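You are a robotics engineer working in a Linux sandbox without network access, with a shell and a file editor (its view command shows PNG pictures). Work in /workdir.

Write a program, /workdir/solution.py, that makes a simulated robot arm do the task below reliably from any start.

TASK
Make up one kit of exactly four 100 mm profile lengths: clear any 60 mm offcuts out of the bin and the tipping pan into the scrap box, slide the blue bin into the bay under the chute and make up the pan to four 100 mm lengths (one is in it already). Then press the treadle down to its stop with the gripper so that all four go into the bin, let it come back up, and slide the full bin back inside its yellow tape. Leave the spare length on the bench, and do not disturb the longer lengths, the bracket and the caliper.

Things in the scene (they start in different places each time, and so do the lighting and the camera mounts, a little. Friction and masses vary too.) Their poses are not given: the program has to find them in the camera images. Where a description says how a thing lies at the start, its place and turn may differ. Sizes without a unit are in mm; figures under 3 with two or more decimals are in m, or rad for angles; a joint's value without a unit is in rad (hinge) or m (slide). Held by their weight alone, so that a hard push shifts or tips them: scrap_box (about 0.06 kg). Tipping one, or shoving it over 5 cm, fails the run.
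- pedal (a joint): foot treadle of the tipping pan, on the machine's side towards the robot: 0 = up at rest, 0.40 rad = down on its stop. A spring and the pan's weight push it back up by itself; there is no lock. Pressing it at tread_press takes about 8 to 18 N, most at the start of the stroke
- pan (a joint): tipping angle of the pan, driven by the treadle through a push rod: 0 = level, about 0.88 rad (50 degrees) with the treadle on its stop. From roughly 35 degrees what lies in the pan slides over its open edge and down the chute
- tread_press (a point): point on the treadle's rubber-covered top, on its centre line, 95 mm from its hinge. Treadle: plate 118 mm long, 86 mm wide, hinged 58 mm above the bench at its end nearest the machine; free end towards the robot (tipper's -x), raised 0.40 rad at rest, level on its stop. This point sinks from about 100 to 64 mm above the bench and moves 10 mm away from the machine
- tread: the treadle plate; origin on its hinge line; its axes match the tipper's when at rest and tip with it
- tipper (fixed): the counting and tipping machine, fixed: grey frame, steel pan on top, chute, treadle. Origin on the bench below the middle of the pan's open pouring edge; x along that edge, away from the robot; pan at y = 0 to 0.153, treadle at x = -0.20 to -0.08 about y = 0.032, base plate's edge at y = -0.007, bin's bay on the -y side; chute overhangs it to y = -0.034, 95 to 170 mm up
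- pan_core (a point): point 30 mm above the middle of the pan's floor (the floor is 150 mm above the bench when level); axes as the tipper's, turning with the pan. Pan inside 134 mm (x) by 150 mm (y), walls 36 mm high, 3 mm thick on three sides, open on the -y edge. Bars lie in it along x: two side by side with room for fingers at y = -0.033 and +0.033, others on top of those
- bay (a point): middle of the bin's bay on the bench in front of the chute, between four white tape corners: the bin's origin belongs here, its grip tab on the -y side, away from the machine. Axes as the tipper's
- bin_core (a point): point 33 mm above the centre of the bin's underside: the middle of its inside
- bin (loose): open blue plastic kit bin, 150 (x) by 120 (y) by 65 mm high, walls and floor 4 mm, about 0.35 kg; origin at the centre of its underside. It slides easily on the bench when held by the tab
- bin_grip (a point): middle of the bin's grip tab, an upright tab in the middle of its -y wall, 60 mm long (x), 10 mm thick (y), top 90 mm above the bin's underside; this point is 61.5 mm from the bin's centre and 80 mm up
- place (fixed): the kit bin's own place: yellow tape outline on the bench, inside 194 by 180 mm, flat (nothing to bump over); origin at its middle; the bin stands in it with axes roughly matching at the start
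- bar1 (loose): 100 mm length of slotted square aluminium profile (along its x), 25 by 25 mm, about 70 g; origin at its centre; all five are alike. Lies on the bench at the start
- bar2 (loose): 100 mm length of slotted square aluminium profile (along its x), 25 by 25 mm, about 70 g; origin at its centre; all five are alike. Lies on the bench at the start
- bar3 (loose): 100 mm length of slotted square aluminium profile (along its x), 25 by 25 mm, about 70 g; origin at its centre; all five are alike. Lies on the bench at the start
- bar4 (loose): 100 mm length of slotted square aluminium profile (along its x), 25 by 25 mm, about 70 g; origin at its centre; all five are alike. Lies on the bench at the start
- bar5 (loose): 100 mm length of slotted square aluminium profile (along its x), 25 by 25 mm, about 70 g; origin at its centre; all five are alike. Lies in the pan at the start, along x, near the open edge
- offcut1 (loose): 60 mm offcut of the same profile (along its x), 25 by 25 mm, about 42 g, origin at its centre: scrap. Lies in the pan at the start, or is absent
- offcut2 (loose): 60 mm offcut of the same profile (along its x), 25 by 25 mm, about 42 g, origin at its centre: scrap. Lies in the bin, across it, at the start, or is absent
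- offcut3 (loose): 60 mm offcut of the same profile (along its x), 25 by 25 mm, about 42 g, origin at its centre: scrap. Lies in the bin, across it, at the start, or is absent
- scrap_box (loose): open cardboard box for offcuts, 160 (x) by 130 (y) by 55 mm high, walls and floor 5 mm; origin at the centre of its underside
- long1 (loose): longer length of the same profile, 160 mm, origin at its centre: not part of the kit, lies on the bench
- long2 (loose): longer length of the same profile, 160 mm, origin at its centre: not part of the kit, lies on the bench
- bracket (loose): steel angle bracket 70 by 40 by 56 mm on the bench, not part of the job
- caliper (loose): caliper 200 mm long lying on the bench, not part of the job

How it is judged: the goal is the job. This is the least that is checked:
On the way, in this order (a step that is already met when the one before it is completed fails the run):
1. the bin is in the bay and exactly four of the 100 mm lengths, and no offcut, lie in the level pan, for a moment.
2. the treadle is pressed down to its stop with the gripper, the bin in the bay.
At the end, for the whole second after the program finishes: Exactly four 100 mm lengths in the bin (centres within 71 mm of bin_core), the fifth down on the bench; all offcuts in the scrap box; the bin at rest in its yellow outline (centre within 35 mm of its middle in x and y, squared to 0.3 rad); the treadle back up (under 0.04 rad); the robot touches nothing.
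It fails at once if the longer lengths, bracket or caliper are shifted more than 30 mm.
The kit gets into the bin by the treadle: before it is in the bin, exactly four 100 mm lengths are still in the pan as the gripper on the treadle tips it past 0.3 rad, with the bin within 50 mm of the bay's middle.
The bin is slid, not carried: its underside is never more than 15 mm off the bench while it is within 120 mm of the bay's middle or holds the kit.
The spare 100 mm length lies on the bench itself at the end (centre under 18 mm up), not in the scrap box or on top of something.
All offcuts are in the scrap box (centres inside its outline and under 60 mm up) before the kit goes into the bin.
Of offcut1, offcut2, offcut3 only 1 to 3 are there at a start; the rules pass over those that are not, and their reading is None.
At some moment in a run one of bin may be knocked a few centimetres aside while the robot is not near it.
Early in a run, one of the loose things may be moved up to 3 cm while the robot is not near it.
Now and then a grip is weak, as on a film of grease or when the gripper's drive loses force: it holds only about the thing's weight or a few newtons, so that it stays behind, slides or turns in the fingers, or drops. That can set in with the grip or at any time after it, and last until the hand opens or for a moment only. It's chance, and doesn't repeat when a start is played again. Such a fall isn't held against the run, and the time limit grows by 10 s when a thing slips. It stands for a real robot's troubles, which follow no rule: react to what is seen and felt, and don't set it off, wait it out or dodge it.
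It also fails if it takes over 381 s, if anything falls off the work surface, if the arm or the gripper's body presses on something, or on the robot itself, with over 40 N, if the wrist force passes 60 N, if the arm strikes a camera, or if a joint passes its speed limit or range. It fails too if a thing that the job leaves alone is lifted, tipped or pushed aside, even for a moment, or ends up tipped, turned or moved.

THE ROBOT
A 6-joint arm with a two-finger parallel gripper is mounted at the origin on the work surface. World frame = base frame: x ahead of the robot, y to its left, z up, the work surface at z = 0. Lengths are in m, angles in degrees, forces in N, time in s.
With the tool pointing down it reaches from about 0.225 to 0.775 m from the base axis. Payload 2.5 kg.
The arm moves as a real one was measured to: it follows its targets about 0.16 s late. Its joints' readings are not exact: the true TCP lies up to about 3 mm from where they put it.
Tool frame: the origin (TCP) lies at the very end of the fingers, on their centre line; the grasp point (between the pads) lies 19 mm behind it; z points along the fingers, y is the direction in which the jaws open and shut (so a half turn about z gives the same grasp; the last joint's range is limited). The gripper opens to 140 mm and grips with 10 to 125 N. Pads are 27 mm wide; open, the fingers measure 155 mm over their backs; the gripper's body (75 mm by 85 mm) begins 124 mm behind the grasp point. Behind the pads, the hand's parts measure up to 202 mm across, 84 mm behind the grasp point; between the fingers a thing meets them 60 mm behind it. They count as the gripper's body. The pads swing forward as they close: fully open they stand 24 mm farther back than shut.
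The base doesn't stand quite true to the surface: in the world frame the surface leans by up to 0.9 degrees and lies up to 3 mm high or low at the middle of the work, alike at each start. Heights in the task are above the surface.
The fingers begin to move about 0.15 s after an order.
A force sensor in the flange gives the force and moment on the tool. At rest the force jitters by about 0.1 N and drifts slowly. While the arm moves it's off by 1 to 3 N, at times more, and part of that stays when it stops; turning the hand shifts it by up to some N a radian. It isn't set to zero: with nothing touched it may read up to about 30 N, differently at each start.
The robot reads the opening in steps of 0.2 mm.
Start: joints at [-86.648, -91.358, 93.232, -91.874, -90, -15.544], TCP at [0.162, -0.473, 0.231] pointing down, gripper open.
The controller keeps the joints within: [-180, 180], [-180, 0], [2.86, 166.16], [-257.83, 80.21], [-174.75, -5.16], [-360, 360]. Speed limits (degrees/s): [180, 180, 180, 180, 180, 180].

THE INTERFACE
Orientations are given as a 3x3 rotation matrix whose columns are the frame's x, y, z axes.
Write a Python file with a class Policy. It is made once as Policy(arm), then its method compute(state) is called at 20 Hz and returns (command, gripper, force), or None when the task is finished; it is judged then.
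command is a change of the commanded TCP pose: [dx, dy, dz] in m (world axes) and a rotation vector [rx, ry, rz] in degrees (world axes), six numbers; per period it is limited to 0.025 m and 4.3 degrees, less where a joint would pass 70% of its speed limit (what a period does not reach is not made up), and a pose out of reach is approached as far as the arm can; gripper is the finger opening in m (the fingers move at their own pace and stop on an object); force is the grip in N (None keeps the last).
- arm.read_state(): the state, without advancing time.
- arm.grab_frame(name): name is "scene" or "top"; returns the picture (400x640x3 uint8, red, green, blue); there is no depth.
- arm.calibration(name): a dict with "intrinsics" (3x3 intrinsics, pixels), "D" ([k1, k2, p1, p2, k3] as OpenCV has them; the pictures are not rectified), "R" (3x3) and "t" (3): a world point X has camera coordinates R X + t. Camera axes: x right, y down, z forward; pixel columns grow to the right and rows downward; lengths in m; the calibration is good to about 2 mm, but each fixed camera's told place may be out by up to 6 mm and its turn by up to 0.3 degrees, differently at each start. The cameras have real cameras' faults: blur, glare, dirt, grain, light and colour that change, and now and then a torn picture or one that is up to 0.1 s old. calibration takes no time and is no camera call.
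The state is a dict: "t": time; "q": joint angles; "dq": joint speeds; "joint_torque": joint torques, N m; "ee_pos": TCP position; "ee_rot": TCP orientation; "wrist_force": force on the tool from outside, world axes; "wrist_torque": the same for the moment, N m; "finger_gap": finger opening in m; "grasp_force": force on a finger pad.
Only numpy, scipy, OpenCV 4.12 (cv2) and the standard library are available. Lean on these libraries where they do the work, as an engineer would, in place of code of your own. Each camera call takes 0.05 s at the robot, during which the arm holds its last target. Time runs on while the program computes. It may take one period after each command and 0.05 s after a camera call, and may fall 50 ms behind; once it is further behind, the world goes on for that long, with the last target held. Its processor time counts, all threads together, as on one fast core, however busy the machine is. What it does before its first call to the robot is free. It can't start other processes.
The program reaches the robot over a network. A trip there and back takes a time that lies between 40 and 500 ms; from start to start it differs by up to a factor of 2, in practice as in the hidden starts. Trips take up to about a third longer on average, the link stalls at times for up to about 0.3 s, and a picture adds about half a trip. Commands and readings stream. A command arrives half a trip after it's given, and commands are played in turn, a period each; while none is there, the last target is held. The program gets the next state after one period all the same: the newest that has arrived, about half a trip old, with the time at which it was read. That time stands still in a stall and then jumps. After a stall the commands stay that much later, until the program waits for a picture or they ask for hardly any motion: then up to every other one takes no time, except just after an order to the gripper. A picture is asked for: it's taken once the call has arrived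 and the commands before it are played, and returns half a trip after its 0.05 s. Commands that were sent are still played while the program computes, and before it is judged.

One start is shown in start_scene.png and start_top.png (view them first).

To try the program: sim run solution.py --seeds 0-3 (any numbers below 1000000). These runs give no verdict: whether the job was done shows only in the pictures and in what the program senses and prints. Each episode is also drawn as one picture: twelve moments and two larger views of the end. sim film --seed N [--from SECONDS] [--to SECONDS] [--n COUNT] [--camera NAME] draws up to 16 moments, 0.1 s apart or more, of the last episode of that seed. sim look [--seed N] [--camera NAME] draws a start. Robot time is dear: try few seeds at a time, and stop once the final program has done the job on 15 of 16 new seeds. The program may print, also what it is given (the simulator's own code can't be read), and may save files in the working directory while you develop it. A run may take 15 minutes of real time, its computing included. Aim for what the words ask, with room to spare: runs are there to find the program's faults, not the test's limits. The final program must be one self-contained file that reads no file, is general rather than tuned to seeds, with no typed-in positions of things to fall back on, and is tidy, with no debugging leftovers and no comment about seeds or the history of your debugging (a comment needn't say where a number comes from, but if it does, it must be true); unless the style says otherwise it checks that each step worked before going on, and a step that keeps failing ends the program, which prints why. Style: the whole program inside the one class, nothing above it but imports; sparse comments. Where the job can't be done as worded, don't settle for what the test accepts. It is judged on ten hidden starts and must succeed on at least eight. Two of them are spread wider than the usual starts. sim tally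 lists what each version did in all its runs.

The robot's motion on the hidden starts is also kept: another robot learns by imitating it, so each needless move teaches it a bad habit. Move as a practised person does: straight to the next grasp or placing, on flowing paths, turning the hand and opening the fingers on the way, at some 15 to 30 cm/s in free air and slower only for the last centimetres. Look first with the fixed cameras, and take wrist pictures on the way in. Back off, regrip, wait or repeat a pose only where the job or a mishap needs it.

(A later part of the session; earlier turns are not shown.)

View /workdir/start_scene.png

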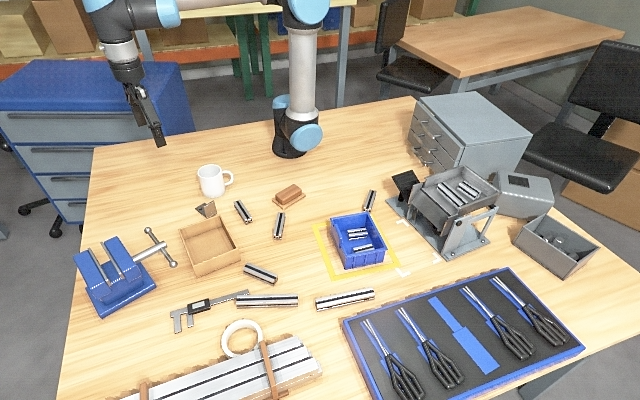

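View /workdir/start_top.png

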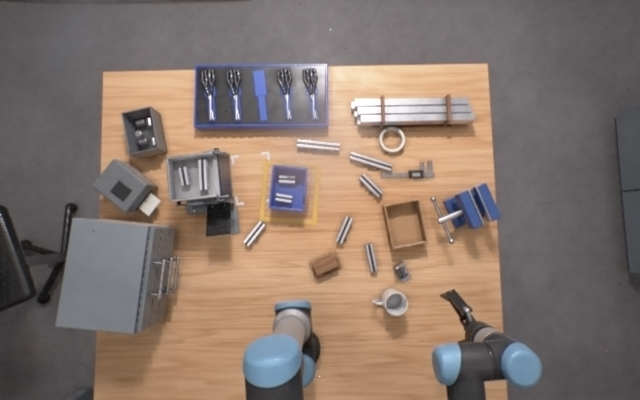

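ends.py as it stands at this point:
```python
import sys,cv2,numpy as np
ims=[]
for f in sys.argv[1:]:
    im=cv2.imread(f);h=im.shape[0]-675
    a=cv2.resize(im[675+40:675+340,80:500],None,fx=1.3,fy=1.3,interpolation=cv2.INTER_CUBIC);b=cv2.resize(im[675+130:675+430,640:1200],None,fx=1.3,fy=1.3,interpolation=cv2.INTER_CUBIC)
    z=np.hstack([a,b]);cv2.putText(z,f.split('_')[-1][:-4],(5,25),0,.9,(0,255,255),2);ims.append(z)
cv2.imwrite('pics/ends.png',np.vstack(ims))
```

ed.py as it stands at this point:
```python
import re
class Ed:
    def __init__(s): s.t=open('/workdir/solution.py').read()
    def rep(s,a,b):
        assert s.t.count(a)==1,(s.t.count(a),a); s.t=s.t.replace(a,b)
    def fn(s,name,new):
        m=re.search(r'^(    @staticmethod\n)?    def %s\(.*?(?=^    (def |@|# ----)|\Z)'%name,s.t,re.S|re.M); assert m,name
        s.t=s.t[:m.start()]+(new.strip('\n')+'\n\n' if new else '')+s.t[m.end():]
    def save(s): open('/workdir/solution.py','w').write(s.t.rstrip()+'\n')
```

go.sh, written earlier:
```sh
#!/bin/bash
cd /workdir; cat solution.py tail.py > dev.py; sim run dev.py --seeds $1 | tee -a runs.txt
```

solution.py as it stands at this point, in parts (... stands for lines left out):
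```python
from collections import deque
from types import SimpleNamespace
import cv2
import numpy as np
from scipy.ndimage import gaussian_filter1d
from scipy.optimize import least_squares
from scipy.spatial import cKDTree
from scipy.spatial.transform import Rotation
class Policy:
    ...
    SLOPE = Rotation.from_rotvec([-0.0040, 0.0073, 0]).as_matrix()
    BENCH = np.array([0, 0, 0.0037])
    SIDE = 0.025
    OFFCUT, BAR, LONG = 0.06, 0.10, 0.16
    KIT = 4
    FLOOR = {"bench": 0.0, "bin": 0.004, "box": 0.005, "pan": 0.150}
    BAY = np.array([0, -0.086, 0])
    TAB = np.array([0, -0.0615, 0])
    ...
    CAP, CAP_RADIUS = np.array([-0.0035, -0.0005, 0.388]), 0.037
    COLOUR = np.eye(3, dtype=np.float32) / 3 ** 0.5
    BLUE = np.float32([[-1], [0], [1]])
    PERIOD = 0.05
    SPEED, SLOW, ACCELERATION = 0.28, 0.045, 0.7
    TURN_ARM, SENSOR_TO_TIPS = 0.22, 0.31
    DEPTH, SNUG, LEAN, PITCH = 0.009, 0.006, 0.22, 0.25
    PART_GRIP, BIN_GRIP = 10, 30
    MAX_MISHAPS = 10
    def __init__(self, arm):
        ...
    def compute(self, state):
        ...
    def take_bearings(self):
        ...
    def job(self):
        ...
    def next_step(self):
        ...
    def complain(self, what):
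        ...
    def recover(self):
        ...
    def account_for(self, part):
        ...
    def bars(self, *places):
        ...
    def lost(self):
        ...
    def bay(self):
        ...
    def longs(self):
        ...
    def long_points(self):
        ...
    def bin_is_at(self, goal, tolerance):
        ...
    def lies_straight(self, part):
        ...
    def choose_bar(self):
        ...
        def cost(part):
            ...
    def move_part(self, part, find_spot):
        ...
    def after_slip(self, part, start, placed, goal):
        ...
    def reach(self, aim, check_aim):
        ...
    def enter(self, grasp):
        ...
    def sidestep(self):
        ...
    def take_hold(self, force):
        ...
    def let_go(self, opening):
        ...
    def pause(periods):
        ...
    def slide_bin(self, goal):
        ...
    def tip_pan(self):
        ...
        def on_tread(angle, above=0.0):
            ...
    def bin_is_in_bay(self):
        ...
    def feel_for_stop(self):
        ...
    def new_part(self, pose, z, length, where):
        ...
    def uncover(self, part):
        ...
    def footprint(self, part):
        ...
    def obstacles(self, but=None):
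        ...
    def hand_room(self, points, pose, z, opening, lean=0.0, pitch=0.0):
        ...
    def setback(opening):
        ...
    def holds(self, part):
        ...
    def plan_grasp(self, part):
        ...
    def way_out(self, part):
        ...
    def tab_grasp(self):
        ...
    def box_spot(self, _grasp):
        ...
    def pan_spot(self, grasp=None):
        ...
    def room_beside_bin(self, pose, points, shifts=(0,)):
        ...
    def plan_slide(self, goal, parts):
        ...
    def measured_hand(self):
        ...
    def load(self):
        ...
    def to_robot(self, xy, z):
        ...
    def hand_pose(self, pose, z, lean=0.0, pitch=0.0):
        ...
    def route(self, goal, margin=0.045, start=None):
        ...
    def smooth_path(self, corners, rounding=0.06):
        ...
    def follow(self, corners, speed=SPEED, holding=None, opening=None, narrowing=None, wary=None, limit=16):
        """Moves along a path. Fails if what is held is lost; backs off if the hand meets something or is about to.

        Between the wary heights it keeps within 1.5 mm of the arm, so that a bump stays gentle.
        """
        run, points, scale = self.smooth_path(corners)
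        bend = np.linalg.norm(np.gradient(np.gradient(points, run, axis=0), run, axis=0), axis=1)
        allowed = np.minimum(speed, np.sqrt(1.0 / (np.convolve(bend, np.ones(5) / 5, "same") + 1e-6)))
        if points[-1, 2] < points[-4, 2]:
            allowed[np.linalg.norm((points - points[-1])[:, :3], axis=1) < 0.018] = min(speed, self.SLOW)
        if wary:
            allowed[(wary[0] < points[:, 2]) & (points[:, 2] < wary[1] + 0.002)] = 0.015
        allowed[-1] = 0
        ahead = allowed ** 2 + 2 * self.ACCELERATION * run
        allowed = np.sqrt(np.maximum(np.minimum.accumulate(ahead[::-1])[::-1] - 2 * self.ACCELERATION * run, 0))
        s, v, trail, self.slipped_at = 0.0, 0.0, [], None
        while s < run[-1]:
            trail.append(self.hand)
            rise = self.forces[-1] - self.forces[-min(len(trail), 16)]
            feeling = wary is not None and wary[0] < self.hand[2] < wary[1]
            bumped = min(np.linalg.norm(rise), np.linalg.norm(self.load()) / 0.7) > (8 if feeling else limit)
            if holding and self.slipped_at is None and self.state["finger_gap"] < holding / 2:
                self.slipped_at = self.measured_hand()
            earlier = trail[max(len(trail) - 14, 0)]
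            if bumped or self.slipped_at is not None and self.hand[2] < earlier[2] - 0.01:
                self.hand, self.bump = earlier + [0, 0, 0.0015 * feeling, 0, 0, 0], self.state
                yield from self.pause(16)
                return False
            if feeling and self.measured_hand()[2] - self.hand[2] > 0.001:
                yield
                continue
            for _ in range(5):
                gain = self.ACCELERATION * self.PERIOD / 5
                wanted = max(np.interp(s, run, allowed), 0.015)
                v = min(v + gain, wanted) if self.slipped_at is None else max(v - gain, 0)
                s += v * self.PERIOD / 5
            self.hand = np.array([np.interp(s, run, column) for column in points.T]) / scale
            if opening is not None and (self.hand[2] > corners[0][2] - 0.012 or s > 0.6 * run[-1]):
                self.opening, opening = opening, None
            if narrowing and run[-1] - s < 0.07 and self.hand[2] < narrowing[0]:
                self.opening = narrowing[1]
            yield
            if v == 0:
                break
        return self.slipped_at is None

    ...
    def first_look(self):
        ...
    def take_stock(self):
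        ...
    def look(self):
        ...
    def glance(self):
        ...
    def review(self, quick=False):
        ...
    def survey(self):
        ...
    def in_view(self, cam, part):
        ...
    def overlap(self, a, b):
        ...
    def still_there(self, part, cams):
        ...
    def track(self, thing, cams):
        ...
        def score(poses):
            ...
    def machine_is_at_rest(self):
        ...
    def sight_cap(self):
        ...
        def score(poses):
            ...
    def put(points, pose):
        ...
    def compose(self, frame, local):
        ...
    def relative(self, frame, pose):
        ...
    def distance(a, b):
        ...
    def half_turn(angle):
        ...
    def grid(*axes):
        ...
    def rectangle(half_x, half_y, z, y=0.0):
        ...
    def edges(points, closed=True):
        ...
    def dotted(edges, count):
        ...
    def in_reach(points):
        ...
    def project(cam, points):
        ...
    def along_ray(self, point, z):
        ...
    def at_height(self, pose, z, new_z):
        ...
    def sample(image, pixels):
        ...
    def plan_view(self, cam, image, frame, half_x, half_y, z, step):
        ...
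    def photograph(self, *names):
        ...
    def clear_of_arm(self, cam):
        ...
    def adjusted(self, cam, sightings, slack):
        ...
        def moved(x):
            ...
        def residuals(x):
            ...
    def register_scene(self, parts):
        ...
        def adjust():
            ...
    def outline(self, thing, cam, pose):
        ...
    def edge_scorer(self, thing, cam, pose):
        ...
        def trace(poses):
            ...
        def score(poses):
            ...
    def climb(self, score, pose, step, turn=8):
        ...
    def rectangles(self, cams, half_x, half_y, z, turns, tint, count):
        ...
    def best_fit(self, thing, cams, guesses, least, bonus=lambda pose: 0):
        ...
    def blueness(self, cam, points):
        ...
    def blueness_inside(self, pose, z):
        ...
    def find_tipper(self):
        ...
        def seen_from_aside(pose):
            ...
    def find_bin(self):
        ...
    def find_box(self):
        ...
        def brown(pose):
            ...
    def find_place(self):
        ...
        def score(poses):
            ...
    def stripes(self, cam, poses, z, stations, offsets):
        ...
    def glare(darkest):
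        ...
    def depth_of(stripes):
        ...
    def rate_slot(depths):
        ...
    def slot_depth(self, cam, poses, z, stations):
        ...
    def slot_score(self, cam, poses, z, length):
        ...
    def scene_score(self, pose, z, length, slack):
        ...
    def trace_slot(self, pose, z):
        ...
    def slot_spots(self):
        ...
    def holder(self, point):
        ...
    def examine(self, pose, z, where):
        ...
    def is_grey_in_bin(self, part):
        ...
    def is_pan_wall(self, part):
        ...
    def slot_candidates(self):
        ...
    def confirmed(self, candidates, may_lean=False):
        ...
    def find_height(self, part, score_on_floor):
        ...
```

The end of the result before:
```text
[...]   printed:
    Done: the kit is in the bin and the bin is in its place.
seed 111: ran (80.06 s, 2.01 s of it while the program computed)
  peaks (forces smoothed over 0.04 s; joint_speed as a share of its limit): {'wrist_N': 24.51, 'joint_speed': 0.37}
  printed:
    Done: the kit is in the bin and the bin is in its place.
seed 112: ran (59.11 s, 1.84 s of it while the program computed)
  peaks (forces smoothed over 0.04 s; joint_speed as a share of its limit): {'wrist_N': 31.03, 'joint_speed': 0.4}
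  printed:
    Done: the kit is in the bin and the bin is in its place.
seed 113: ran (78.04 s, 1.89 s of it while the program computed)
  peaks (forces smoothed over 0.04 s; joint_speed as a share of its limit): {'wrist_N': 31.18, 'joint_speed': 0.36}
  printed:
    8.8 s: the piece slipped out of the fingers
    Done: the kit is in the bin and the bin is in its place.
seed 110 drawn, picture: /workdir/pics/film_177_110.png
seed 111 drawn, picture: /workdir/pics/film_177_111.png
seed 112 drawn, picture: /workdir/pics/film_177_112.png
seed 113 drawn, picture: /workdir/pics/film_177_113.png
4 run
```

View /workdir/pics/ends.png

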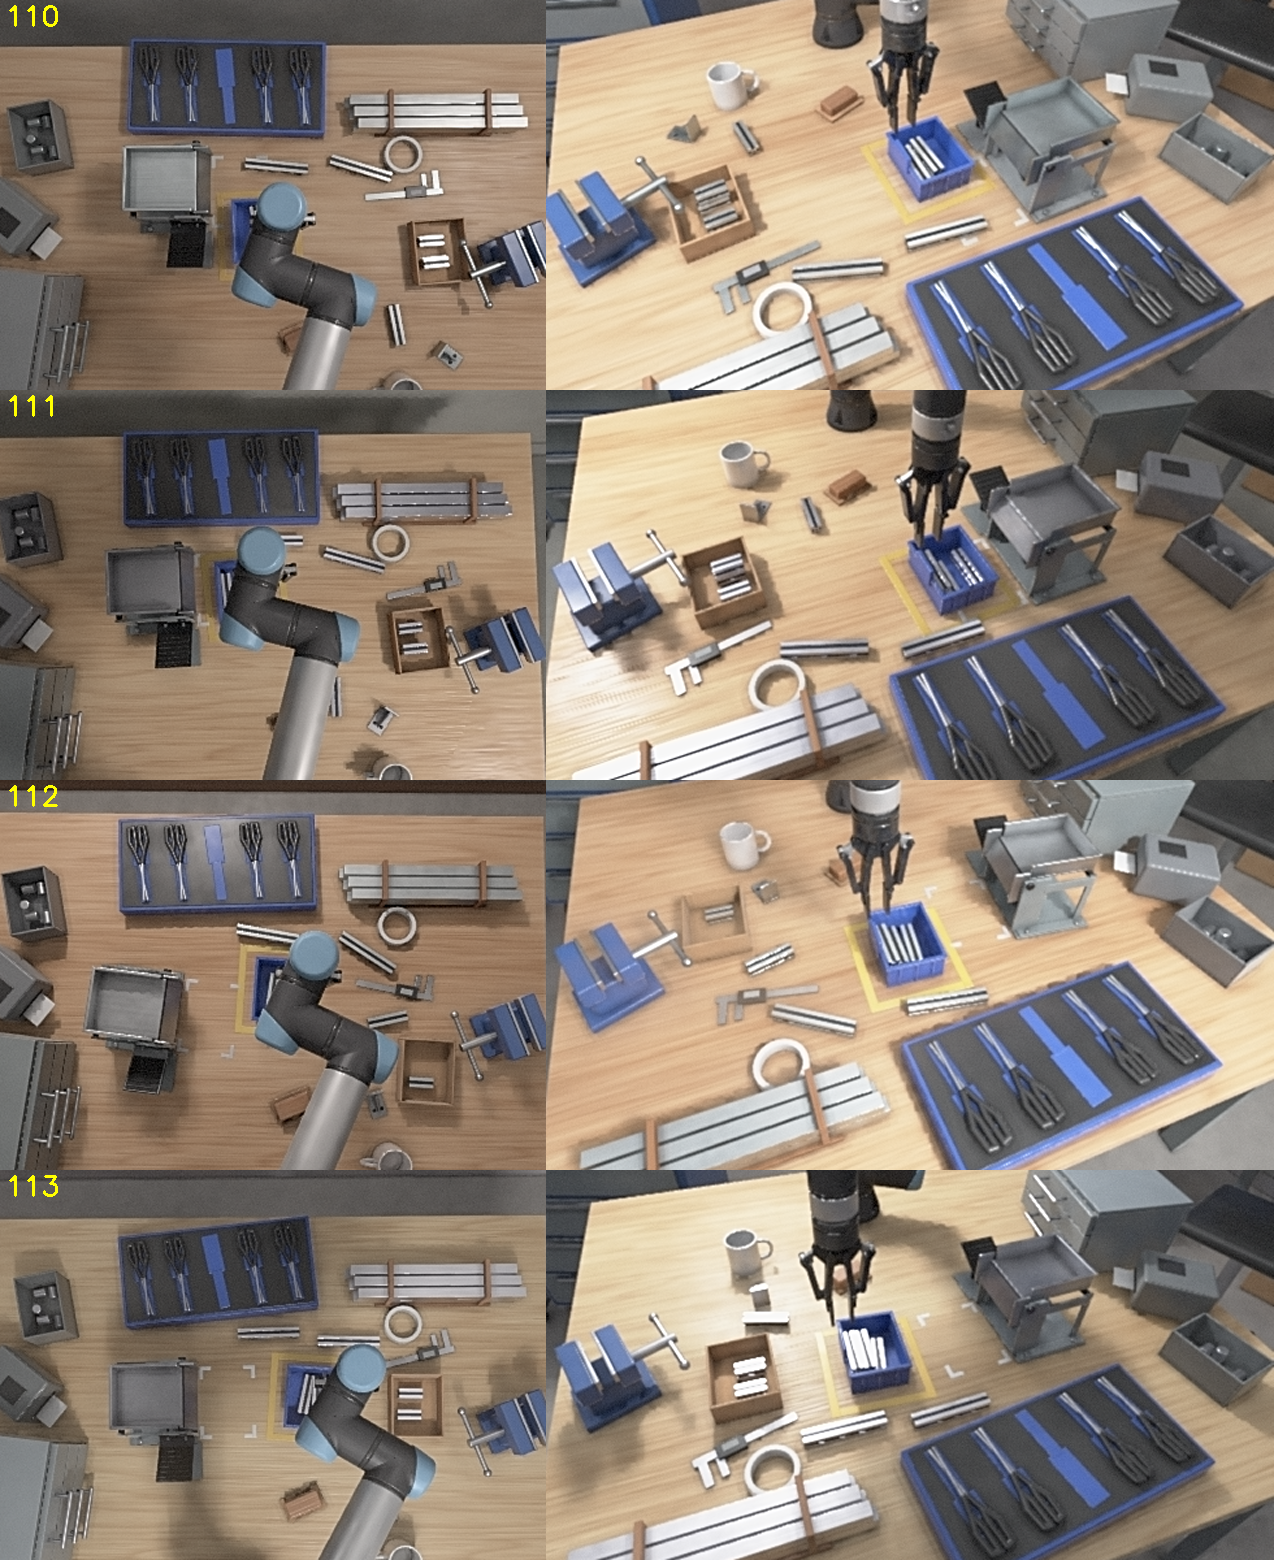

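```bash
cd /workdir && sim run solution.py --seeds 114-117 | tee -a runs.txt | tee last.txt; python3 ends.py $(grep -o '/workdir/pics/film[^ ]*png' last.txt)
```

View /workdir/pics/ends.png

```text
seed 114: ran (77.89 s, 1.51 s of it while the program computed)
  peaks (forces smoothed over 0.04 s; joint_speed as a share of its limit): {'wrist_N': 23.8, 'joint_speed': 0.4}
  printed:
    54.2 s: the bin was moved out of the bay
    Done: the kit is in the bin and the bin is in its place.
seed 115: ran (67.49 s, 1.42 s of it while the program computed)
  peaks (forces smoothed over 0.04 s; joint_speed as a share of its limit): {'wrist_N': 32.46, 'joint_speed': 0.39}
  printed:
    Done: the kit is in the bin and the bin is in its place.
seed 116: ran (83.38 s, 1.63 s of it while the program computed)
  peaks (forces smoothed over 0.04 s; joint_speed as a share of its limit): {'wrist_N': 28.84, 'joint_speed': 0.39}
  printed:
    Done: the kit is in the bin and the bin is in its place.
seed 117: ran (64.62 s, 1.77 s of it while the program computed)
  peaks (forces smoothed over 0.04 s; joint_speed as a share of its limit): {'wrist_N': 26.06, 'joint_speed': 0.39}
  printed:
    Done: the kit is in the bin and the bin is in its place.
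seed 114 drawn, picture: /workdir/pics/film_181_114.png
seed 115 drawn, picture: /workdir/pics/film_181_115.png
seed 116 drawn, picture: /workdir/pics/film_181_116.png
seed 117 drawn, picture: /workdir/pics/film_181_117.png
4 run
```

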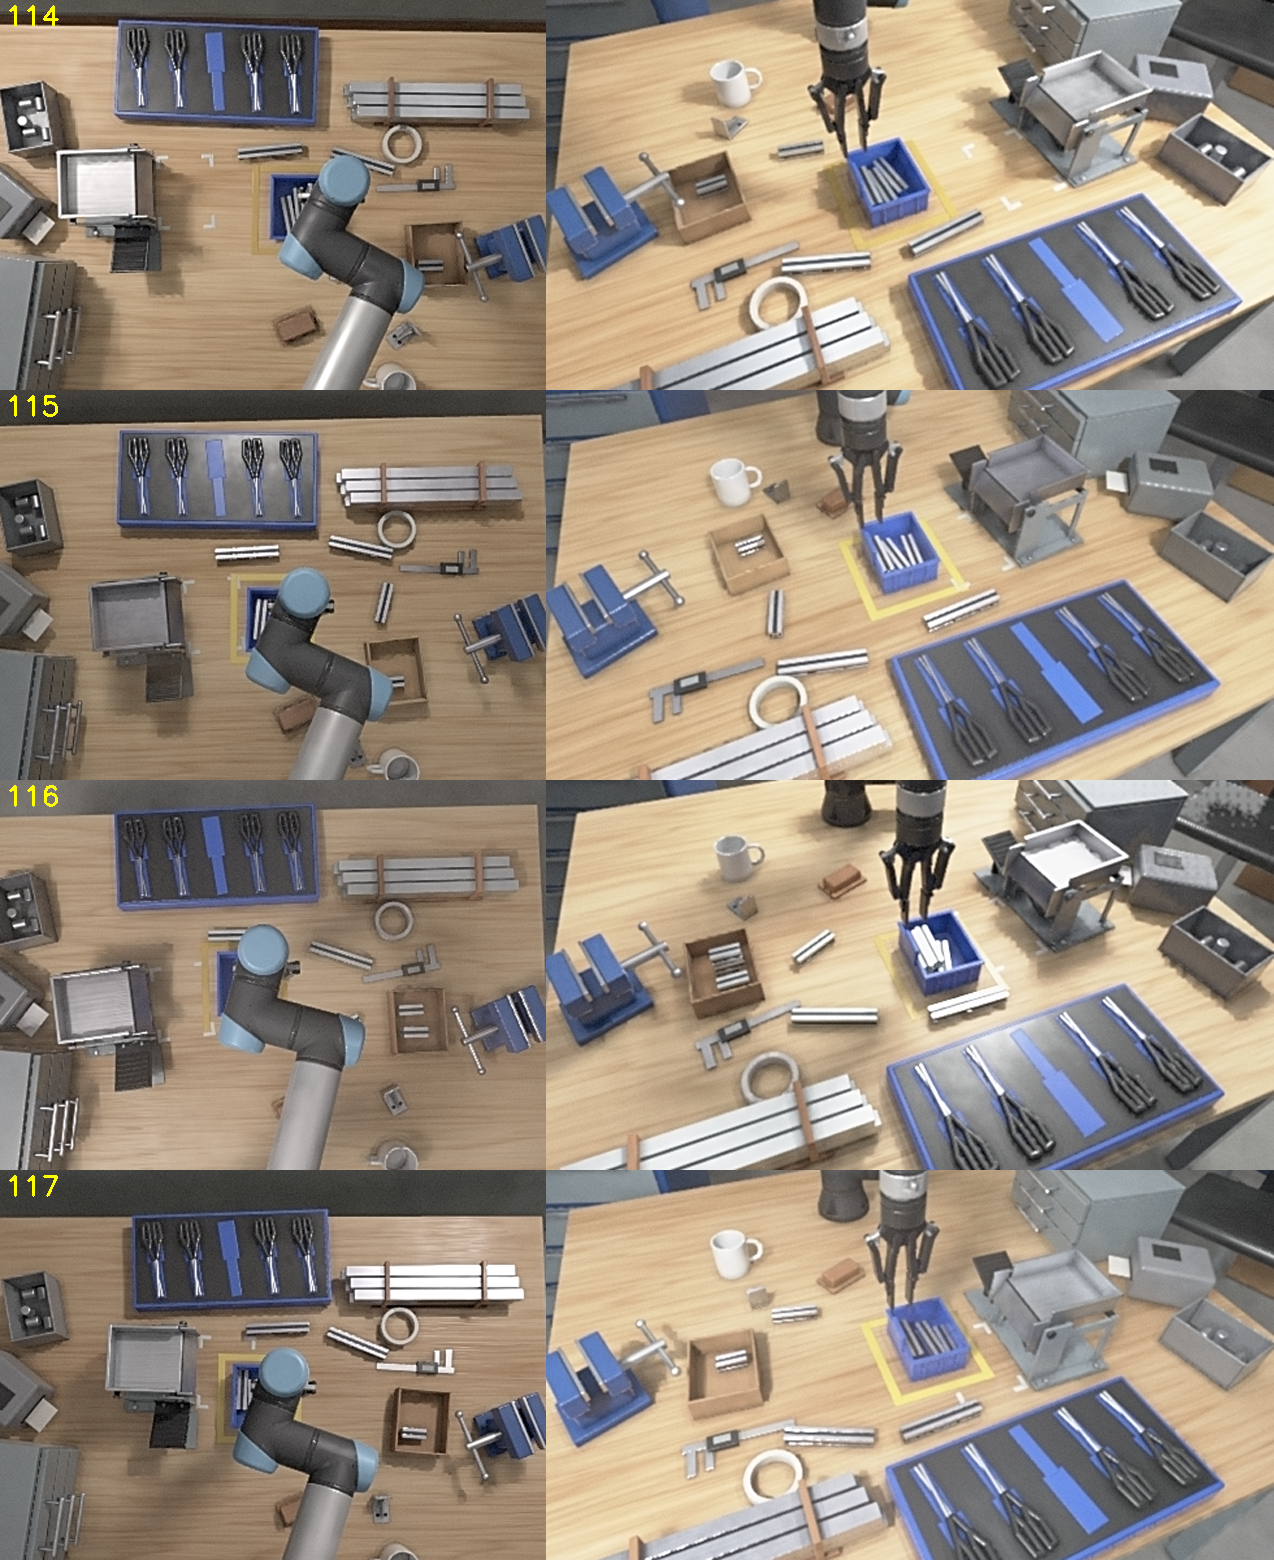

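```bash
cd /workdir && sim run solution.py --seeds 118-121 | tee -a runs.txt | tee last.txt; python3 ends.py $(grep -o '/workdir/pics/film[^ ]*png' last.txt)
```

View /workdir/pics/ends.png

```text
seed 118: stopped at 381.01 s: out of time (381.01 s, 26.56 s of it while the program computed)
  peaks (forces smoothed over 0.04 s; joint_speed as a share of its limit): {'wrist_N': 2.48, 'joint_speed': 0.31}
  printed:
    5.4 s: something was moved
    23.2 s: things are not where they were
    28.5 s: a piece cannot be seen (pan); going on with the rest
seed 119: ran (73.69 s, 1.54 s of it while the program computed)
  peaks (forces smoothed over 0.04 s; joint_speed as a share of its limit): {'wrist_N': 24.42, 'joint_speed': 0.3}
  printed:
    Done: the kit is in the bin and the bin is in its place.
seed 120: ran (72.18 s, 1.87 s of it while the program computed)
  peaks (forces smoothed over 0.04 s; joint_speed as a share of its limit): {'wrist_N': 33.44, 'joint_speed': 0.27}
  printed:
    5.3 s: something was moved
    40.9 s: the piece slipped out of the fingers
    Done: the kit is in the bin and the bin is in its place.
seed 121: ran (59.39 s, 1.33 s of it while the program computed)
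  peaks (forces smoothed over 0.04 s; joint_speed as a share of its limit): {'wrist_N': 24.93, 'joint_speed': 0.38}
  printed:
    Done: the kit is in the bin and the bin is in its place.
seed 118 drawn, picture: /workdir/pics/film_185_118.png
seed 119 drawn, picture: /workdir/pics/film_185_119.png
seed 120 drawn, picture: /workdir/pics/film_185_120.png
seed 121 drawn, picture: /workdir/pics/film_185_121.png
4 run
```

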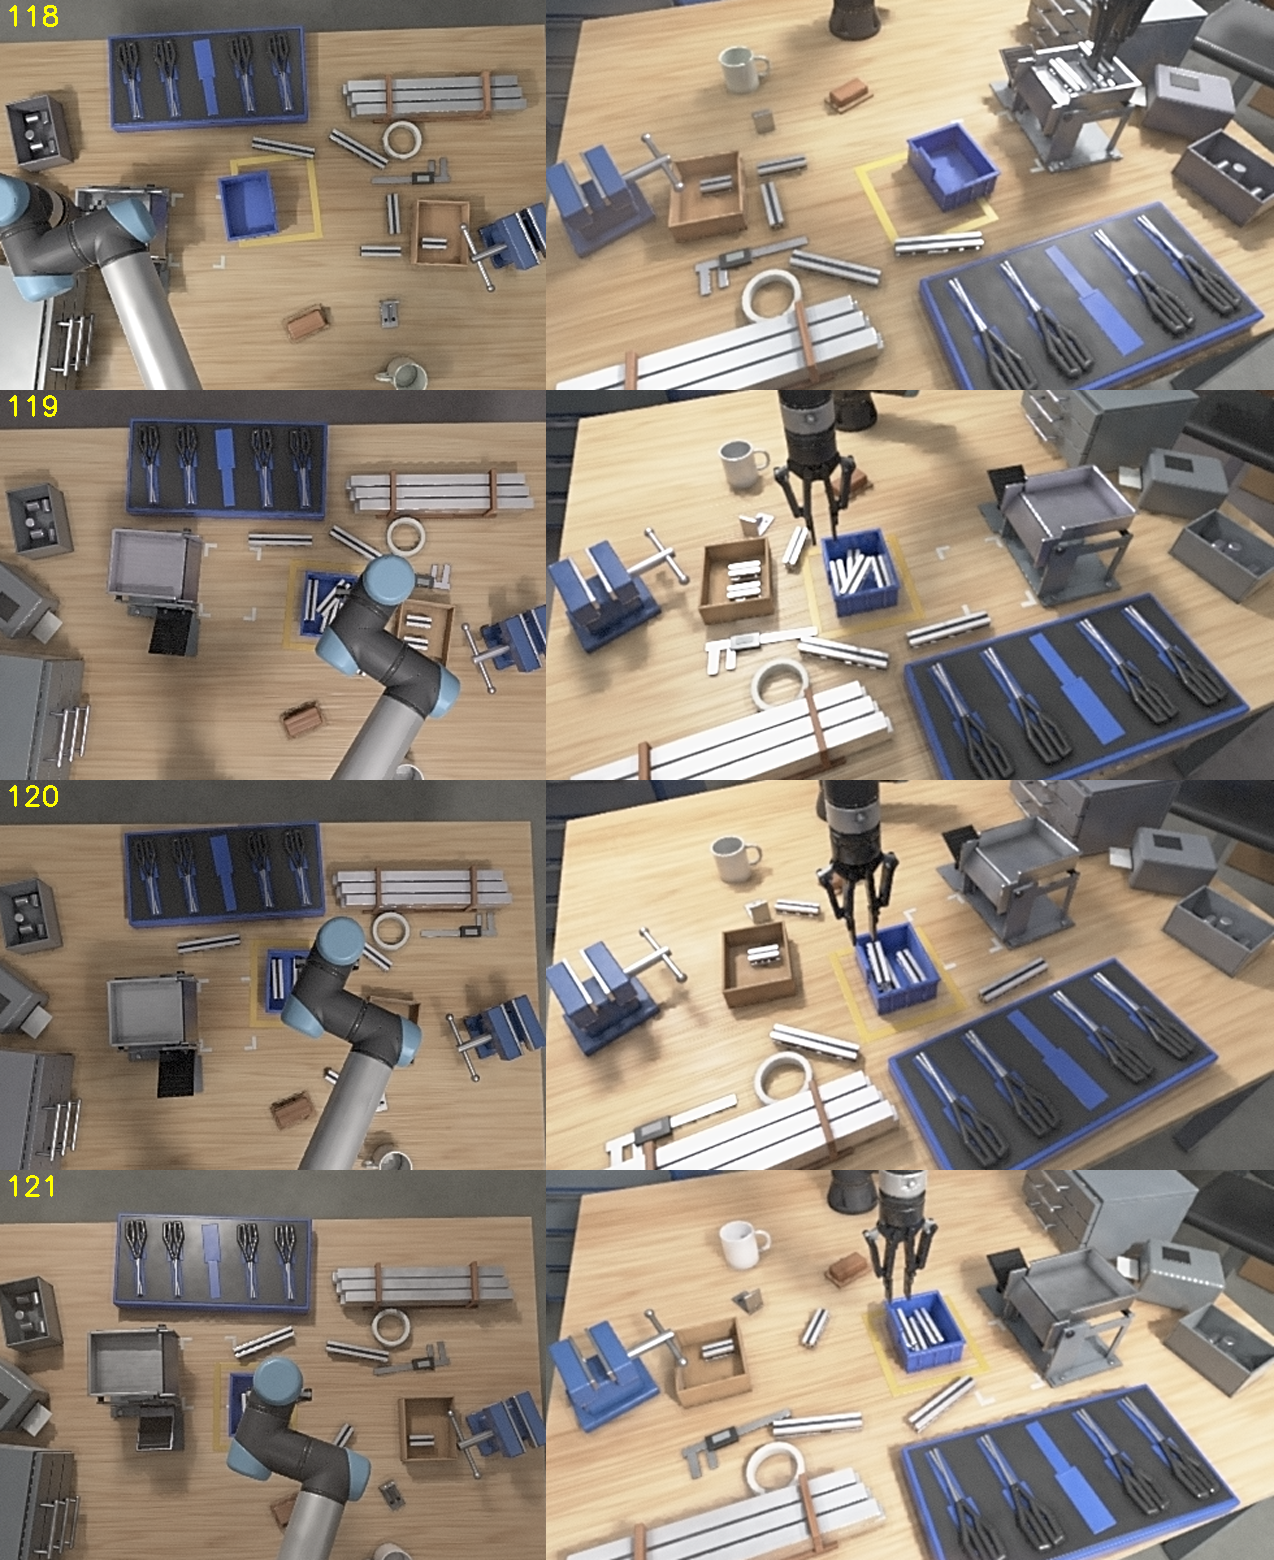

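```bash
cd /workdir && export OPENBLAS_NUM_THREADS=1 && cat > e41.py <<'EOF'
from ed import Ed
e=Ed()
e.rep("if feeling and self.measured_hand()[2] - self.hand[2] > 0.001:","if feeling and self.measured_hand()[2] - self.hand[2] > 0.001 and earlier[2] > self.hand[2]:")
e.save()
EOF
python3 e41.py; ./go.sh 118
```

```text
seed 118: stopped at 381.01 s: out of time (381.01 s, 7.42 s of it while the program computed)
  peaks (forces smoothed over 0.04 s; joint_speed as a share of its limit): {'wrist_N': 2.68, 'joint_speed': 0.31}
  printed:
    log /workdir/log/run_26619_9969.pkl
      0.6 pan 0.06 [ 0.563  0.376 -0.017] lost
      0.6 pan 0.1 [ 0.547  0.304 -0.003] lost
    0.6 move_part ('pan', 0.06, [0.563, 0.376, -0.017]) cal [-0.  0.]
      5.3 lost [('pan', 0.06, [0.563, 0.376, -0.017]), ('pan', 0.1, [0.547, 0.304, -0.003])]
      5.3 survey False pan60 ben100 ben100 ben100 ben100 pan100 ben160 ben160
      5.3 pan 0.06 [ 0.563  0.376 -0.017] lost
      5.3 pan 0.1 [ 0.547  0.304 -0.003] lost
    5.3 s: something was moved
      10.0 lost [('pan', 0.06, [0.563, 0.376, -0.017]), ('pan', 0.1, [0.547, 0.304, -0.003])]
      10.0 survey False pan60 ben100 ben100 ben100 ben100 pan100 ben160 ben160
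        placed err [-0.3 -0. ]
      10.0 pan 0.1 [ 0.547  0.304 -0.003] lost
      11.3 lost [('pan', 0.06, [0.562, 0.376, -0.016]), ('pan', 0.1, [0.547, 0.304, -0.003])]
      11.3 survey True pan60 ben100 ben100 ben100 ben100 pan100 ben160 ben160
        placed err [0.3 0. ]
        placed err [0.9 0.1]
    11.3 move_part ('pan', 0.06, [0.563, 0.376, -0.017]) cal [-0.7 -2.1]
      22.6 lost [('pan', 0.1, [0.548, 0.304, -0.01])]
      22.6 survey False box60 ben100 ben100 ben100 ben100 pan100 ben160 ben160
      22.6 pan 0.1 [ 0.548  0.304 -0.01 ] lost
    22.6 s: things are not where they were
      26.9 lost [('pan', 0.1, [0.548, 0.304, -0.01])]
      26.9 survey False box60 ben100 ben100 ben100 ben100 pan100 ben160 ben160
      26.9 pan 0.1 [ 0.548  0.304 -0.01 ] lost
      28.0 lost [('pan', 0.1, [0.548, 0.304, -0.01])]
      28.0 survey False box60 ben100 ben100 ben100 ben100 pan100 ben160 ben160
      28.0 pan 0.1 [ 0.548  0.304 -0.01 ] lost
    28.0 s: a piece cannot be seen (pan); going on with the rest
    28.0 move_part ('bench', 0.1, [0.435, 0.067, 0.147]) cal [ 0.1 -3.5]
    36.4 move_part ('bench', 0.1, [0.475, -0.07, 2.097]) cal [ 1.  -2.8]
      40.4 lost [('pan', 0.1, [0.557, 0.367, -0.051])]
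      40.4 survey True box60 ben100 ben100 pan100 pan100 ben160 ben160
        placed err [0.2 0.2]
    45.0 move_part ('pan', 0.1, [0.557, 0.367, -0.05]) cal [ 1.4 -4.2]
    47.1 move_part ('pan', 0.1, [0.557, 0.367, -0.05]) cal [ 1.4 -4.3]
    49.1 move_part ('pan', 0.1, [0.557, 0.367, -0.05]) cal [ 1.3 -4.4]
    51.0 move_part ('pan', 0.1, [0.557, 0.367, -0.05]) cal [ 1.3 -4.4]
    53.0 move_part ('pan', 0.1, [0.557, 0.367, -0.05]) cal [ 1.3 -4.5]
    55.0 move_part ('pan', 0.1, [0.557, 0.367, -0.05]) cal [ 1.3 -4.5]
      56.0 bin moved [-22.  59. -12.]
    57.1 move_part ('pan', 0.1, [0.557, 0.367, -0.05]) cal [ 1.3 -4.5]
    59.0 move_part ('pan', 0.1, [0.557, 0.367, -0.05]) cal [ 1.3 -4.5]
    60.9 move_part ('pan', 0.1, [0.557, 0.367, -0.05]) cal [ 1.3 -4.5]
    62.8 move_part ('pan', 0.1, [0.557, 0.367, -0.05]) cal [ 1.3 -4.5]
    64.8 move_part ('pan', 0.1, [0.557, 0.367, -0.05]) cal [ 1.3 -4.5]
    66.8 move_part ('pan', 0.1, [0.557, 0.367, -0.05]) cal [ 1.3 -4.5]
    68.8 move_part ('pan', 0.1, [0.557, 0.367, -0.05]) cal [ 1.3 -4.5]
    70.8 move_part ('pan', 0.1, [0.557, 0.367, -0.05]) cal [ 1.3 -4.6]
    72.9 move_part ('pan', 0.1, [0.557, 0.367, -0.05]) cal [ 1.3 -4.6]
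    74.7 move_part ('pan', 0.1, [0.557, 0.367, -0.05]) cal [ 1.3 -4.6]
    76.7 move_part ('pan', 0.1, [0.557, 0.367, -0.05]) cal [ 1.3 -4.6]
    78.6 move_part ('pan', 0.1, [0.557, 0.367, -0.05]) cal [ 1.3 -4.6]
    80.6 move_part ('pan', 0.1, [0.557, 0.367, -0.05]) cal [ 1.3 -4.6]
    82.5 move_part ('pan', 0.1, [0.557, 0.367, -0.05]) cal [ 1.3 -4.6]
    84.4 move_part ('pan', 0.1, [0.557, 0.367, -0.05]) cal [ 1.3 -4.6]
    86.5 move_part ('pan', 0.1, [0.557, 0.367, -0.05]) cal [ 1.3 -4.6]
    88.5 move_part ('pan', 0.1, [0.557, 0.367, -0.05]) cal [ 1.3 -4.6]
    90.6 move_part ('pan', 0.1, [0.557, 0.367, -0.05]) cal [ 1.3 -4.6]
    92.6 move_part ('pan', 0.1, [0.557, 0.367, -0.05]) cal [ 1.3 -4.6]
    94.5 move_part ('pan', 0.1, [0.557, 0.367, -0.05]) cal [ 1.3 -4.6]
    96.5 move_part ('pan', 0.1, [0.557, 0.367, -0.05]) cal [ 1.3 -4.6]
    98.4 move_part ('pan', 0.1, [0.557, 0.367, -0.05]) cal [ 1.2 -4.6]
    100.3 move_part ('pan', 0.1, [0.557, 0.367, -0.05]) cal [ 1.2 -4.6]
    102.3 move_part ('pan', 0.1, [0.557, 0.367, -0.05]) cal [ 1.2 -4.6]
    104.3 move_part ('pan', 0.1, [0.557, 0.367, -0.05]) cal [ 1.2 -4.6]
    106.2 move_part ('pan', 0.1, [0.557, 0.367, -0.05]) cal [ 1.2 -4.7]
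    108.1 move_part ('pan', 0.1, [0.557, 0.367, -0.05]) cal [ 1.2 -4.7]
    110.1 move_part ('pan', 0.1, [0.557, 0.367, -0.05]) cal [ 1.2 -4.7]
    112.2 move_part ('pan', 0.1, [0.557, 0.367, -0.05]) cal [ 1.2 -4.7]
    114.2 move_part ('pan', 0.1, [0.557, 0.367, -0.05]) cal [ 1.2 -4.7]
    116.2 move_part ('pan', 0.1, [0.557, 0.367, -0.05]) cal [ 1.2 -4.7]
    118.2 move_part ('pan', 0.1, [0.557, 0.367, -0.05]) cal [ 1.2 -4.7]
    120.3 move_part ('pan', 0.1, [0.557, 0.367, -0.05]) cal [ 1.2 -4.7]
    122.2 move_part ('pan', 0.1, [0.557, 0.367, -0.05]) cal [ 1.2 -4.6]
    124.2 move_part ('pan', 0.1, [0.557, 0.367, -0.05]) cal [ 1.2 -4.6]
    126.2 move_part ('pan', 0.1, [0.557, 0.367, -0.05]) cal [ 1.2 -4.6]
    128.3 move_part ('pan', 0.1, [0.557, 0.367, -0.05]) cal [ 1.2 -4.7]
    130.2 move_part ('pan', 0.1, [0.557, 0.367, -0.05]) cal [ 1.2 -4.7]
    132.2 move_part ('pan', 0.1, [0.557, 0.367, -0.05]) cal [ 1.2 -4.7]
    134.2 move_part ('pan', 0.1, [0.557, 0.367, -0.05]) cal [ 1.2 -4.7]
    136.2 move_part ('pan', 0.1, [0.557, 0.367, -0.05]) cal [ 1.2 -4.7]
    138.1 move_part ('pan', 0.1, [0.557, 0.367, -0.05]) cal [ 1.2 -4.7]
    140.1 move_part ('pan', 0.1, [0.557, 0.367, -0.05]) cal [ 1.2 -4.7]
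    141.9 move_part ('pan', 0.1, [0.557, 0.367, -0.05]) cal [ 1.2 -4.7]
    143.9 move_part ('pan', 0.1, [0.557, 0.367, -0.05]) cal [ 1.2 -4.7]
    145.8 move_part ('pan', 0.1, [0.557, 0.367, -0.05]) cal [ 1.2 -4.7]
    147.8 move_part ('pan', 0.1, [0.557, 0.367, -0.05]) cal [ 1.2 -4.7]
    149.8 move_part ('pan', 0.1, [0.557, 0.367, -0.05]) cal [ 1.2 -4.7]
    151.8 move_part ('pan', 0.1, [0.557, 0.367, -0.05]) cal [ 1.2 -4.7]
    153.9 move_part ('pan', 0.1, [0.557, 0.367, -0.05]) cal [ 1.2 -4.7]
    155.8 move_part ('pan', 0.1, [0.557, 0.367, -0.05]) cal [ 1.2 -4.7]
    157.9 move_part ('pan', 0.1, [0.557, 0.367, -0.05]) cal [ 1.2 -4.7]
    159.9 move_part ('pan', 0.1, [0.557, 0.367, -0.05]) cal [ 1.2 -4.7]
    161.8 move_part ('pan', 0.1, [0.557, 0.367, -0.05]) cal [ 1.2 -4.7]
    163.8 move_part ('pan', 0.1, [0.557, 0.367, -0.05]) cal [ 1.2 -4.7]
    165.8 move_part ('pan', 0.1, [0.557, 0.367, -0.05]) cal [ 1.2 -4.7]
    167.9 move_part ('pan', 0.1, [0.557, 0.367, -0.05]) cal [ 1.2 -4.7]
    169.8 move_part ('pan', 0.1, [0.557, 0.367, -0.05]) cal [ 1.2 -4.7]
    171.9 move_part ('pan', 0.1, [0.557, 0.367, -0.05]) cal [ 1.2 -4.7]
    173.8 move_part ('pan', 0.1, [0.557, 0.367, -0.05]) cal [ 1.2 -4.7]
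    175.9 move_part ('pan', 0.1, [0.557, 0.367, -0.05]) cal [ 1.2 -4.7]
    177.8 move_part ('pan', 0.1, [0.557, 0.367, -0.05]) cal [ 1.2 -4.7]
    179.9 move_part ('pan', 0.1, [0.557, 0.367, -0.05]) cal [ 1.2 -4.7]
    181.8 move_part ('pan', 0.1, [0.557, 0.367, -0.05]) cal [ 1.2 -4.7]
    183.7 move_part ('pan', 0.1, [0.557, 0.367, -0.05]) cal [ 1.2 -4.7]
    186.0 move_part ('pan', 0.1, [0.557, 0.367, -0.05]) cal [ 1.2 -4.7]
    187.9 move_part ('pan', 0.1, [0.557, 0.367, -0.05]) cal [ 1.2 -4.7]
    189.9 move_part ('pan', 0.1, [0.557, 0.367, -0.05]) cal [ 1.2 -4.7]
    191.9 move_part ('pan', 0.1, [0.557, 0.367, -0.05]) cal [ 1.2 -4.7]
    193.9 move_part ('pan', 0.1, [0.557, 0.367, -0.05]) cal [ 1.2 -4.7]
    195.9 move_part ('pan', 0.1, [0.557, 0.367, -0.05]) cal [ 1.2 -4.7]
    198.0 move_part ('pan', 0.1, [0.557, 0.367, -0.05]) cal [ 1.2 -4.7]
    199.9 move_part ('pan', 0.1, [0.557, 0.367, -0.05]) cal [ 1.2 -4.7]
    201.8 move_part ('pan', 0.1, [0.557, 0.367, -0.05]) cal [ 1.2 -4.7]
    203.7 move_part ('pan', 0.1, [0.557, 0.367, -0.05]) cal [ 1.2 -4.7]
    205.6 move_part ('pan', 0.1, [0.557, 0.367, -0.05]) cal [ 1.2 -4.7]
    207.6 move_part ('pan', 0.1, [0.557, 0.367, -0.05]) cal [ 1.2 -4.7]
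    209.8 move_part ('pan', 0.1, [0.557, 0.367, -0.05]) cal [ 1.2 -4.7]
    211.8 move_part ('pan', 0.1, [0.557, 0.367, -0.05]) cal [ 1.2 -4.7]
    213.7 move_part ('pan', 0.1, [0.557, 0.367, -0.05]) cal [ 1.2 -4.7]
    215.7 move_part ('pan', 0.1, [0.557, 0.367, -0.05]) cal [ 1.2 -4.7]
    217.9 move_part ('pan', 0.1, [0.557, 0.367, -0.05]) cal [ 1.2 -4.7]
    219.9 move_part ('pan', 0.1, [0.557, 0.367, -0.05]) cal [ 1.2 -4.7]
    221.8 move_part ('pan', 0.1, [0.557, 0.367, -0.05]) cal [ 1.2 -4.7]
    223.7 move_part ('pan', 0.1, [0.557, 0.367, -0.05]) cal [ 1.2 -4.7]
    225.6 move_part ('pan', 0.1, [0.557, 0.367, -0.05]) cal [ 1.2 -4.7]
    227.5 move_part ('pan', 0.1, [0.557, 0.367, -0.05]) cal [ 1.2 -4.7]
    229.4 move_part ('pan', 0.1, [0.557, 0.367, -0.05]) cal [ 1.2 -4.7]
    231.3 move_part ('pan', 0.1, [0.557, 0.367, -0.05]) cal [ 1.2 -4.7]
    233.4 move_part ('pan', 0.1, [0.557, 0.367, -0.05]) cal [ 1.2 -4.7]
    235.3 move_part ('pan', 0.1, [0.557, 0.367, -0.05]) cal [ 1.2 -4.7]
    237.3 move_part ('pan', 0.1, [0.557, 0.367, -0.05]) cal [ 1.2 -4.7]
    239.3 move_part ('pan', 0.1, [0.557, 0.367, -0.05]) cal [ 1.2 -4.7]
    241.2 move_part ('pan', 0.1, [0.557, 0.367, -0.05]) cal [ 1.2 -4.7]
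    243.2 move_part ('pan', 0.1, [0.557, 0.367, -0.05]) cal [ 1.2 -4.7]
    245.4 move_part ('pan', 0.1, [0.557, 0.367, -0.05]) cal [ 1.2 -4.7]
    247.2 move_part ('pan', 0.1, [0.557, 0.367, -0.05]) cal [ 1.2 -4.7]
    249.3 move_part ('pan', 0.1, [0.557, 0.367, -0.05]) cal [ 1.2 -4.7]
    251.2 move_part ('pan', 0.1, [0.557, 0.367, -0.05]) cal [ 1.2 -4.7]
    253.1 move_part ('pan', 0.1, [0.557, 0.367, -0.05]) cal [ 1.2 -4.7]
    255.1 move_part ('pan', 0.1, [0.557, 0.367, -0.05]) cal [ 1.2 -4.7]
    257.0 move_part ('pan', 0.1, [0.557, 0.367, -0.05]) cal [ 1.2 -4.7]
    258.9 move_part ('pan', 0.1, [0.557, 0.367, -0.05]) cal [ 1.2 -4.7]
    260.8 move_part ('pan', 0.1, [0.557, 0.367, -0.05]) cal [ 1.2 -4.7]
    262.8 move_part ('pan', 0.1, [0.557, 0.367, -0.05]) cal [ 1.2 -4.7]
    264.7 move_part ('pan', 0.1, [0.557, 0.367, -0.05]) cal [ 1.2 -4.7]
    266.6 move_part ('pan', 0.1, [0.557, 0.367, -0.05]) cal [ 1.2 -4.7]
    268.7 move_part ('pan', 0.1, [0.557, 0.367, -0.05]) cal [ 1.2 -4.7]
    270.6 move_part ('pan', 0.1, [0.557, 0.367, -0.05]) cal [ 1.2 -4.7]
    272.5 move_part ('pan', 0.1, [0.557, 0.367, -0.05]) cal [ 1.2 -4.7]
    274.5 move_part ('pan', 0.1, [0.557, 0.367, -0.05]) cal [ 1.2 -4.7]
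    276.5 move_part ('pan', 0.1, [0.557, 0.367, -0.05]) cal [ 1.2 -4.7]
    278.5 move_part ('pan', 0.1, [0.557, 0.367, -0.05]) cal [ 1.2 -4.7]
    280.5 move_part ('pan', 0.1, [0.557, 0.367, -0.05]) cal [ 1.2 -4.7]
    282.4 move_part ('pan', 0.1, [0.557, 0.367, -0.05]) cal [ 1.2 -4.7]
    284.4 move_part ('pan', 0.1, [0.557, 0.367, -0.05]) cal [ 1.2 -4.7]
    286.2 move_part ('pan', 0.1, [0.557, 0.367, -0.05]) cal [ 1.2 -4.7]
    288.2 move_part ('pan', 0.1, [0.557, 0.367, -0.05]) cal [ 1.2 -4.7]
    290.3 move_part ('pan', 0.1, [0.557, 0.367, -0.05]) cal [ 1.2 -4.7]
    292.4 move_part ('pan', 0.1, [0.557, 0.367, -0.05]) cal [ 1.2 -4.7]
    294.3 move_part ('pan', 0.1, [0.557, 0.367, -0.05]) cal [ 1.2 -4.7]
    296.3 move_part ('pan', 0.1, [0.557, 0.367, -0.05]) cal [ 1.2 -4.7]
    298.2 move_part ('pan', 0.1, [0.557, 0.367, -0.05]) cal [ 1.2 -4.7]
    300.1 move_part ('pan', 0.1, [0.557, 0.367, -0.05]) cal [ 1.2 -4.7]
    302.1 move_part ('pan', 0.1, [0.557, 0.367, -0.05]) cal [ 1.2 -4.7]
    304.0 move_part ('pan', 0.1, [0.557, 0.367, -0.05]) cal [ 1.2 -4.7]
    306.0 move_part ('pan', 0.1, [0.557, 0.367, -0.05]) cal [ 1.2 -4.7]
    307.9 move_part ('pan', 0.1, [0.557, 0.367, -0.05]) cal [ 1.2 -4.7]
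    310.0 move_part ('pan', 0.1, [0.557, 0.367, -0.05]) cal [ 1.2 -4.7]
    311.9 move_part ('pan', 0.1, [0.557, 0.367, -0.05]) cal [ 1.2 -4.7]
    313.9 move_part ('pan', 0.1, [0.557, 0.367, -0.05]) cal [ 1.2 -4.7]
    315.8 move_part ('pan', 0.1, [0.557, 0.367, -0.05]) cal [ 1.2 -4.7]
    317.8 move_part ('pan', 0.1, [0.557, 0.367, -0.05]) cal [ 1.2 -4.7]
    319.8 move_part ('pan', 0.1, [0.557, 0.367, -0.05]) cal [ 1.2 -4.7]
    321.8 move_part ('pan', 0.1, [0.557, 0.367, -0.05]) cal [ 1.2 -4.7]
    323.9 move_part ('pan', 0.1, [0.557, 0.367, -0.05]) cal [ 1.2 -4.7]
    325.8 move_part ('pan', 0.1, [0.557, 0.367, -0.05]) cal [ 1.2 -4.7]
    327.8 move_part ('pan', 0.1, [0.557, 0.367, -0.05]) cal [ 1.2 -4.7]
    329.9 move_part ('pan', 0.1, [0.557, 0.367, -0.05]) cal [ 1.2 -4.7]
    332.0 move_part ('pan', 0.1, [0.557, 0.367, -0.05]) cal [ 1.2 -4.7]
    334.0 move_part ('pan', 0.1, [0.557, 0.367, -0.05]) cal [ 1.2 -4.7]
    335.9 move_part ('pan', 0.1, [0.557, 0.367, -0.05]) cal [ 1.2 -4.7]
    338.0 move_part ('pan', 0.1, [0.557, 0.367, -0.05]) cal [ 1.2 -4.7]
    340.0 move_part ('pan', 0.1, [0.557, 0.367, -0.05]) cal [ 1.2 -4.7]
    342.1 move_part ('pan', 0.1, [0.557, 0.367, -0.05]) cal [ 1.2 -4.7]
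    344.0 move_part ('pan', 0.1, [0.557, 0.367, -0.05]) cal [ 1.2 -4.7]
    346.0 move_part ('pan', 0.1, [0.557, 0.367, -0.05]) cal [ 1.2 -4.7]
    348.0 move_part ('pan', 0.1, [0.557, 0.367, -0.05]) cal [ 1.2 -4.7]
    350.0 move_part ('pan', 0.1, [0.557, 0.367, -0.05]) cal [ 1.2 -4.7]
    351.9 move_part ('pan', 0.1, [0.557, 0.367, -0.05]) cal [ 1.2 -4.7]
    353.8 move_part ('pan', 0.1, [0.557, 0.367, -0.05]) cal [ 1.2 -4.7]
    355.8 move_part ('pan', 0.1, [0.557, 0.367, -0.05]) cal [ 1.2 -4.7]
    357.8 move_part ('pan', 0.1, [0.557, 0.367, -0.05]) cal [ 1.2 -4.7]
    359.7 move_part ('pan', 0.1, [0.557, 0.367, -0.05]) cal [ 1.2 -4.7]
    361.7 move_part ('pan', 0.1, [0.557, 0.367, -0.05]) cal [ 1.2 -4.7]
    363.6 move_part ('pan', 0.1, [0.557, 0.367, -0.05]) cal [ 1.2 -4.7]
    365.5 move_part ('pan', 0.1, [0.557, 0.367, -0.05]) cal [ 1.2 -4.7]
    367.4 move_part ('pan', 0.1, [0.557, 0.367, -0.05]) cal [ 1.2 -4.7]
    369.4 move_part ('pan', 0.1, [0.557, 0.367, -0.05]) cal [ 1.2 -4.7]
    371.4 move_part ('pan', 0.1, [0.557, 0.367, -0.05]) cal [ 1.2 -4.7]
    373.3 move_part ('pan', 0.1, [0.557, 0.367, -0.05]) cal [ 1.2 -4.7]
    375.2 move_part ('pan', 0.1, [0.557, 0.367, -0.05]) cal [ 1.2 -4.7]
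    377.3 move_part ('pan', 0.1, [0.557, 0.367, -0.05]) cal [ 1.2 -4.7]
    379.2 move_part ('pan', 0.1, [0.557, 0.367, -0.05]) cal [ 1.2 -4.7]
seed 118 drawn, picture: /workdir/pics/film_186_118.png
1 run
```

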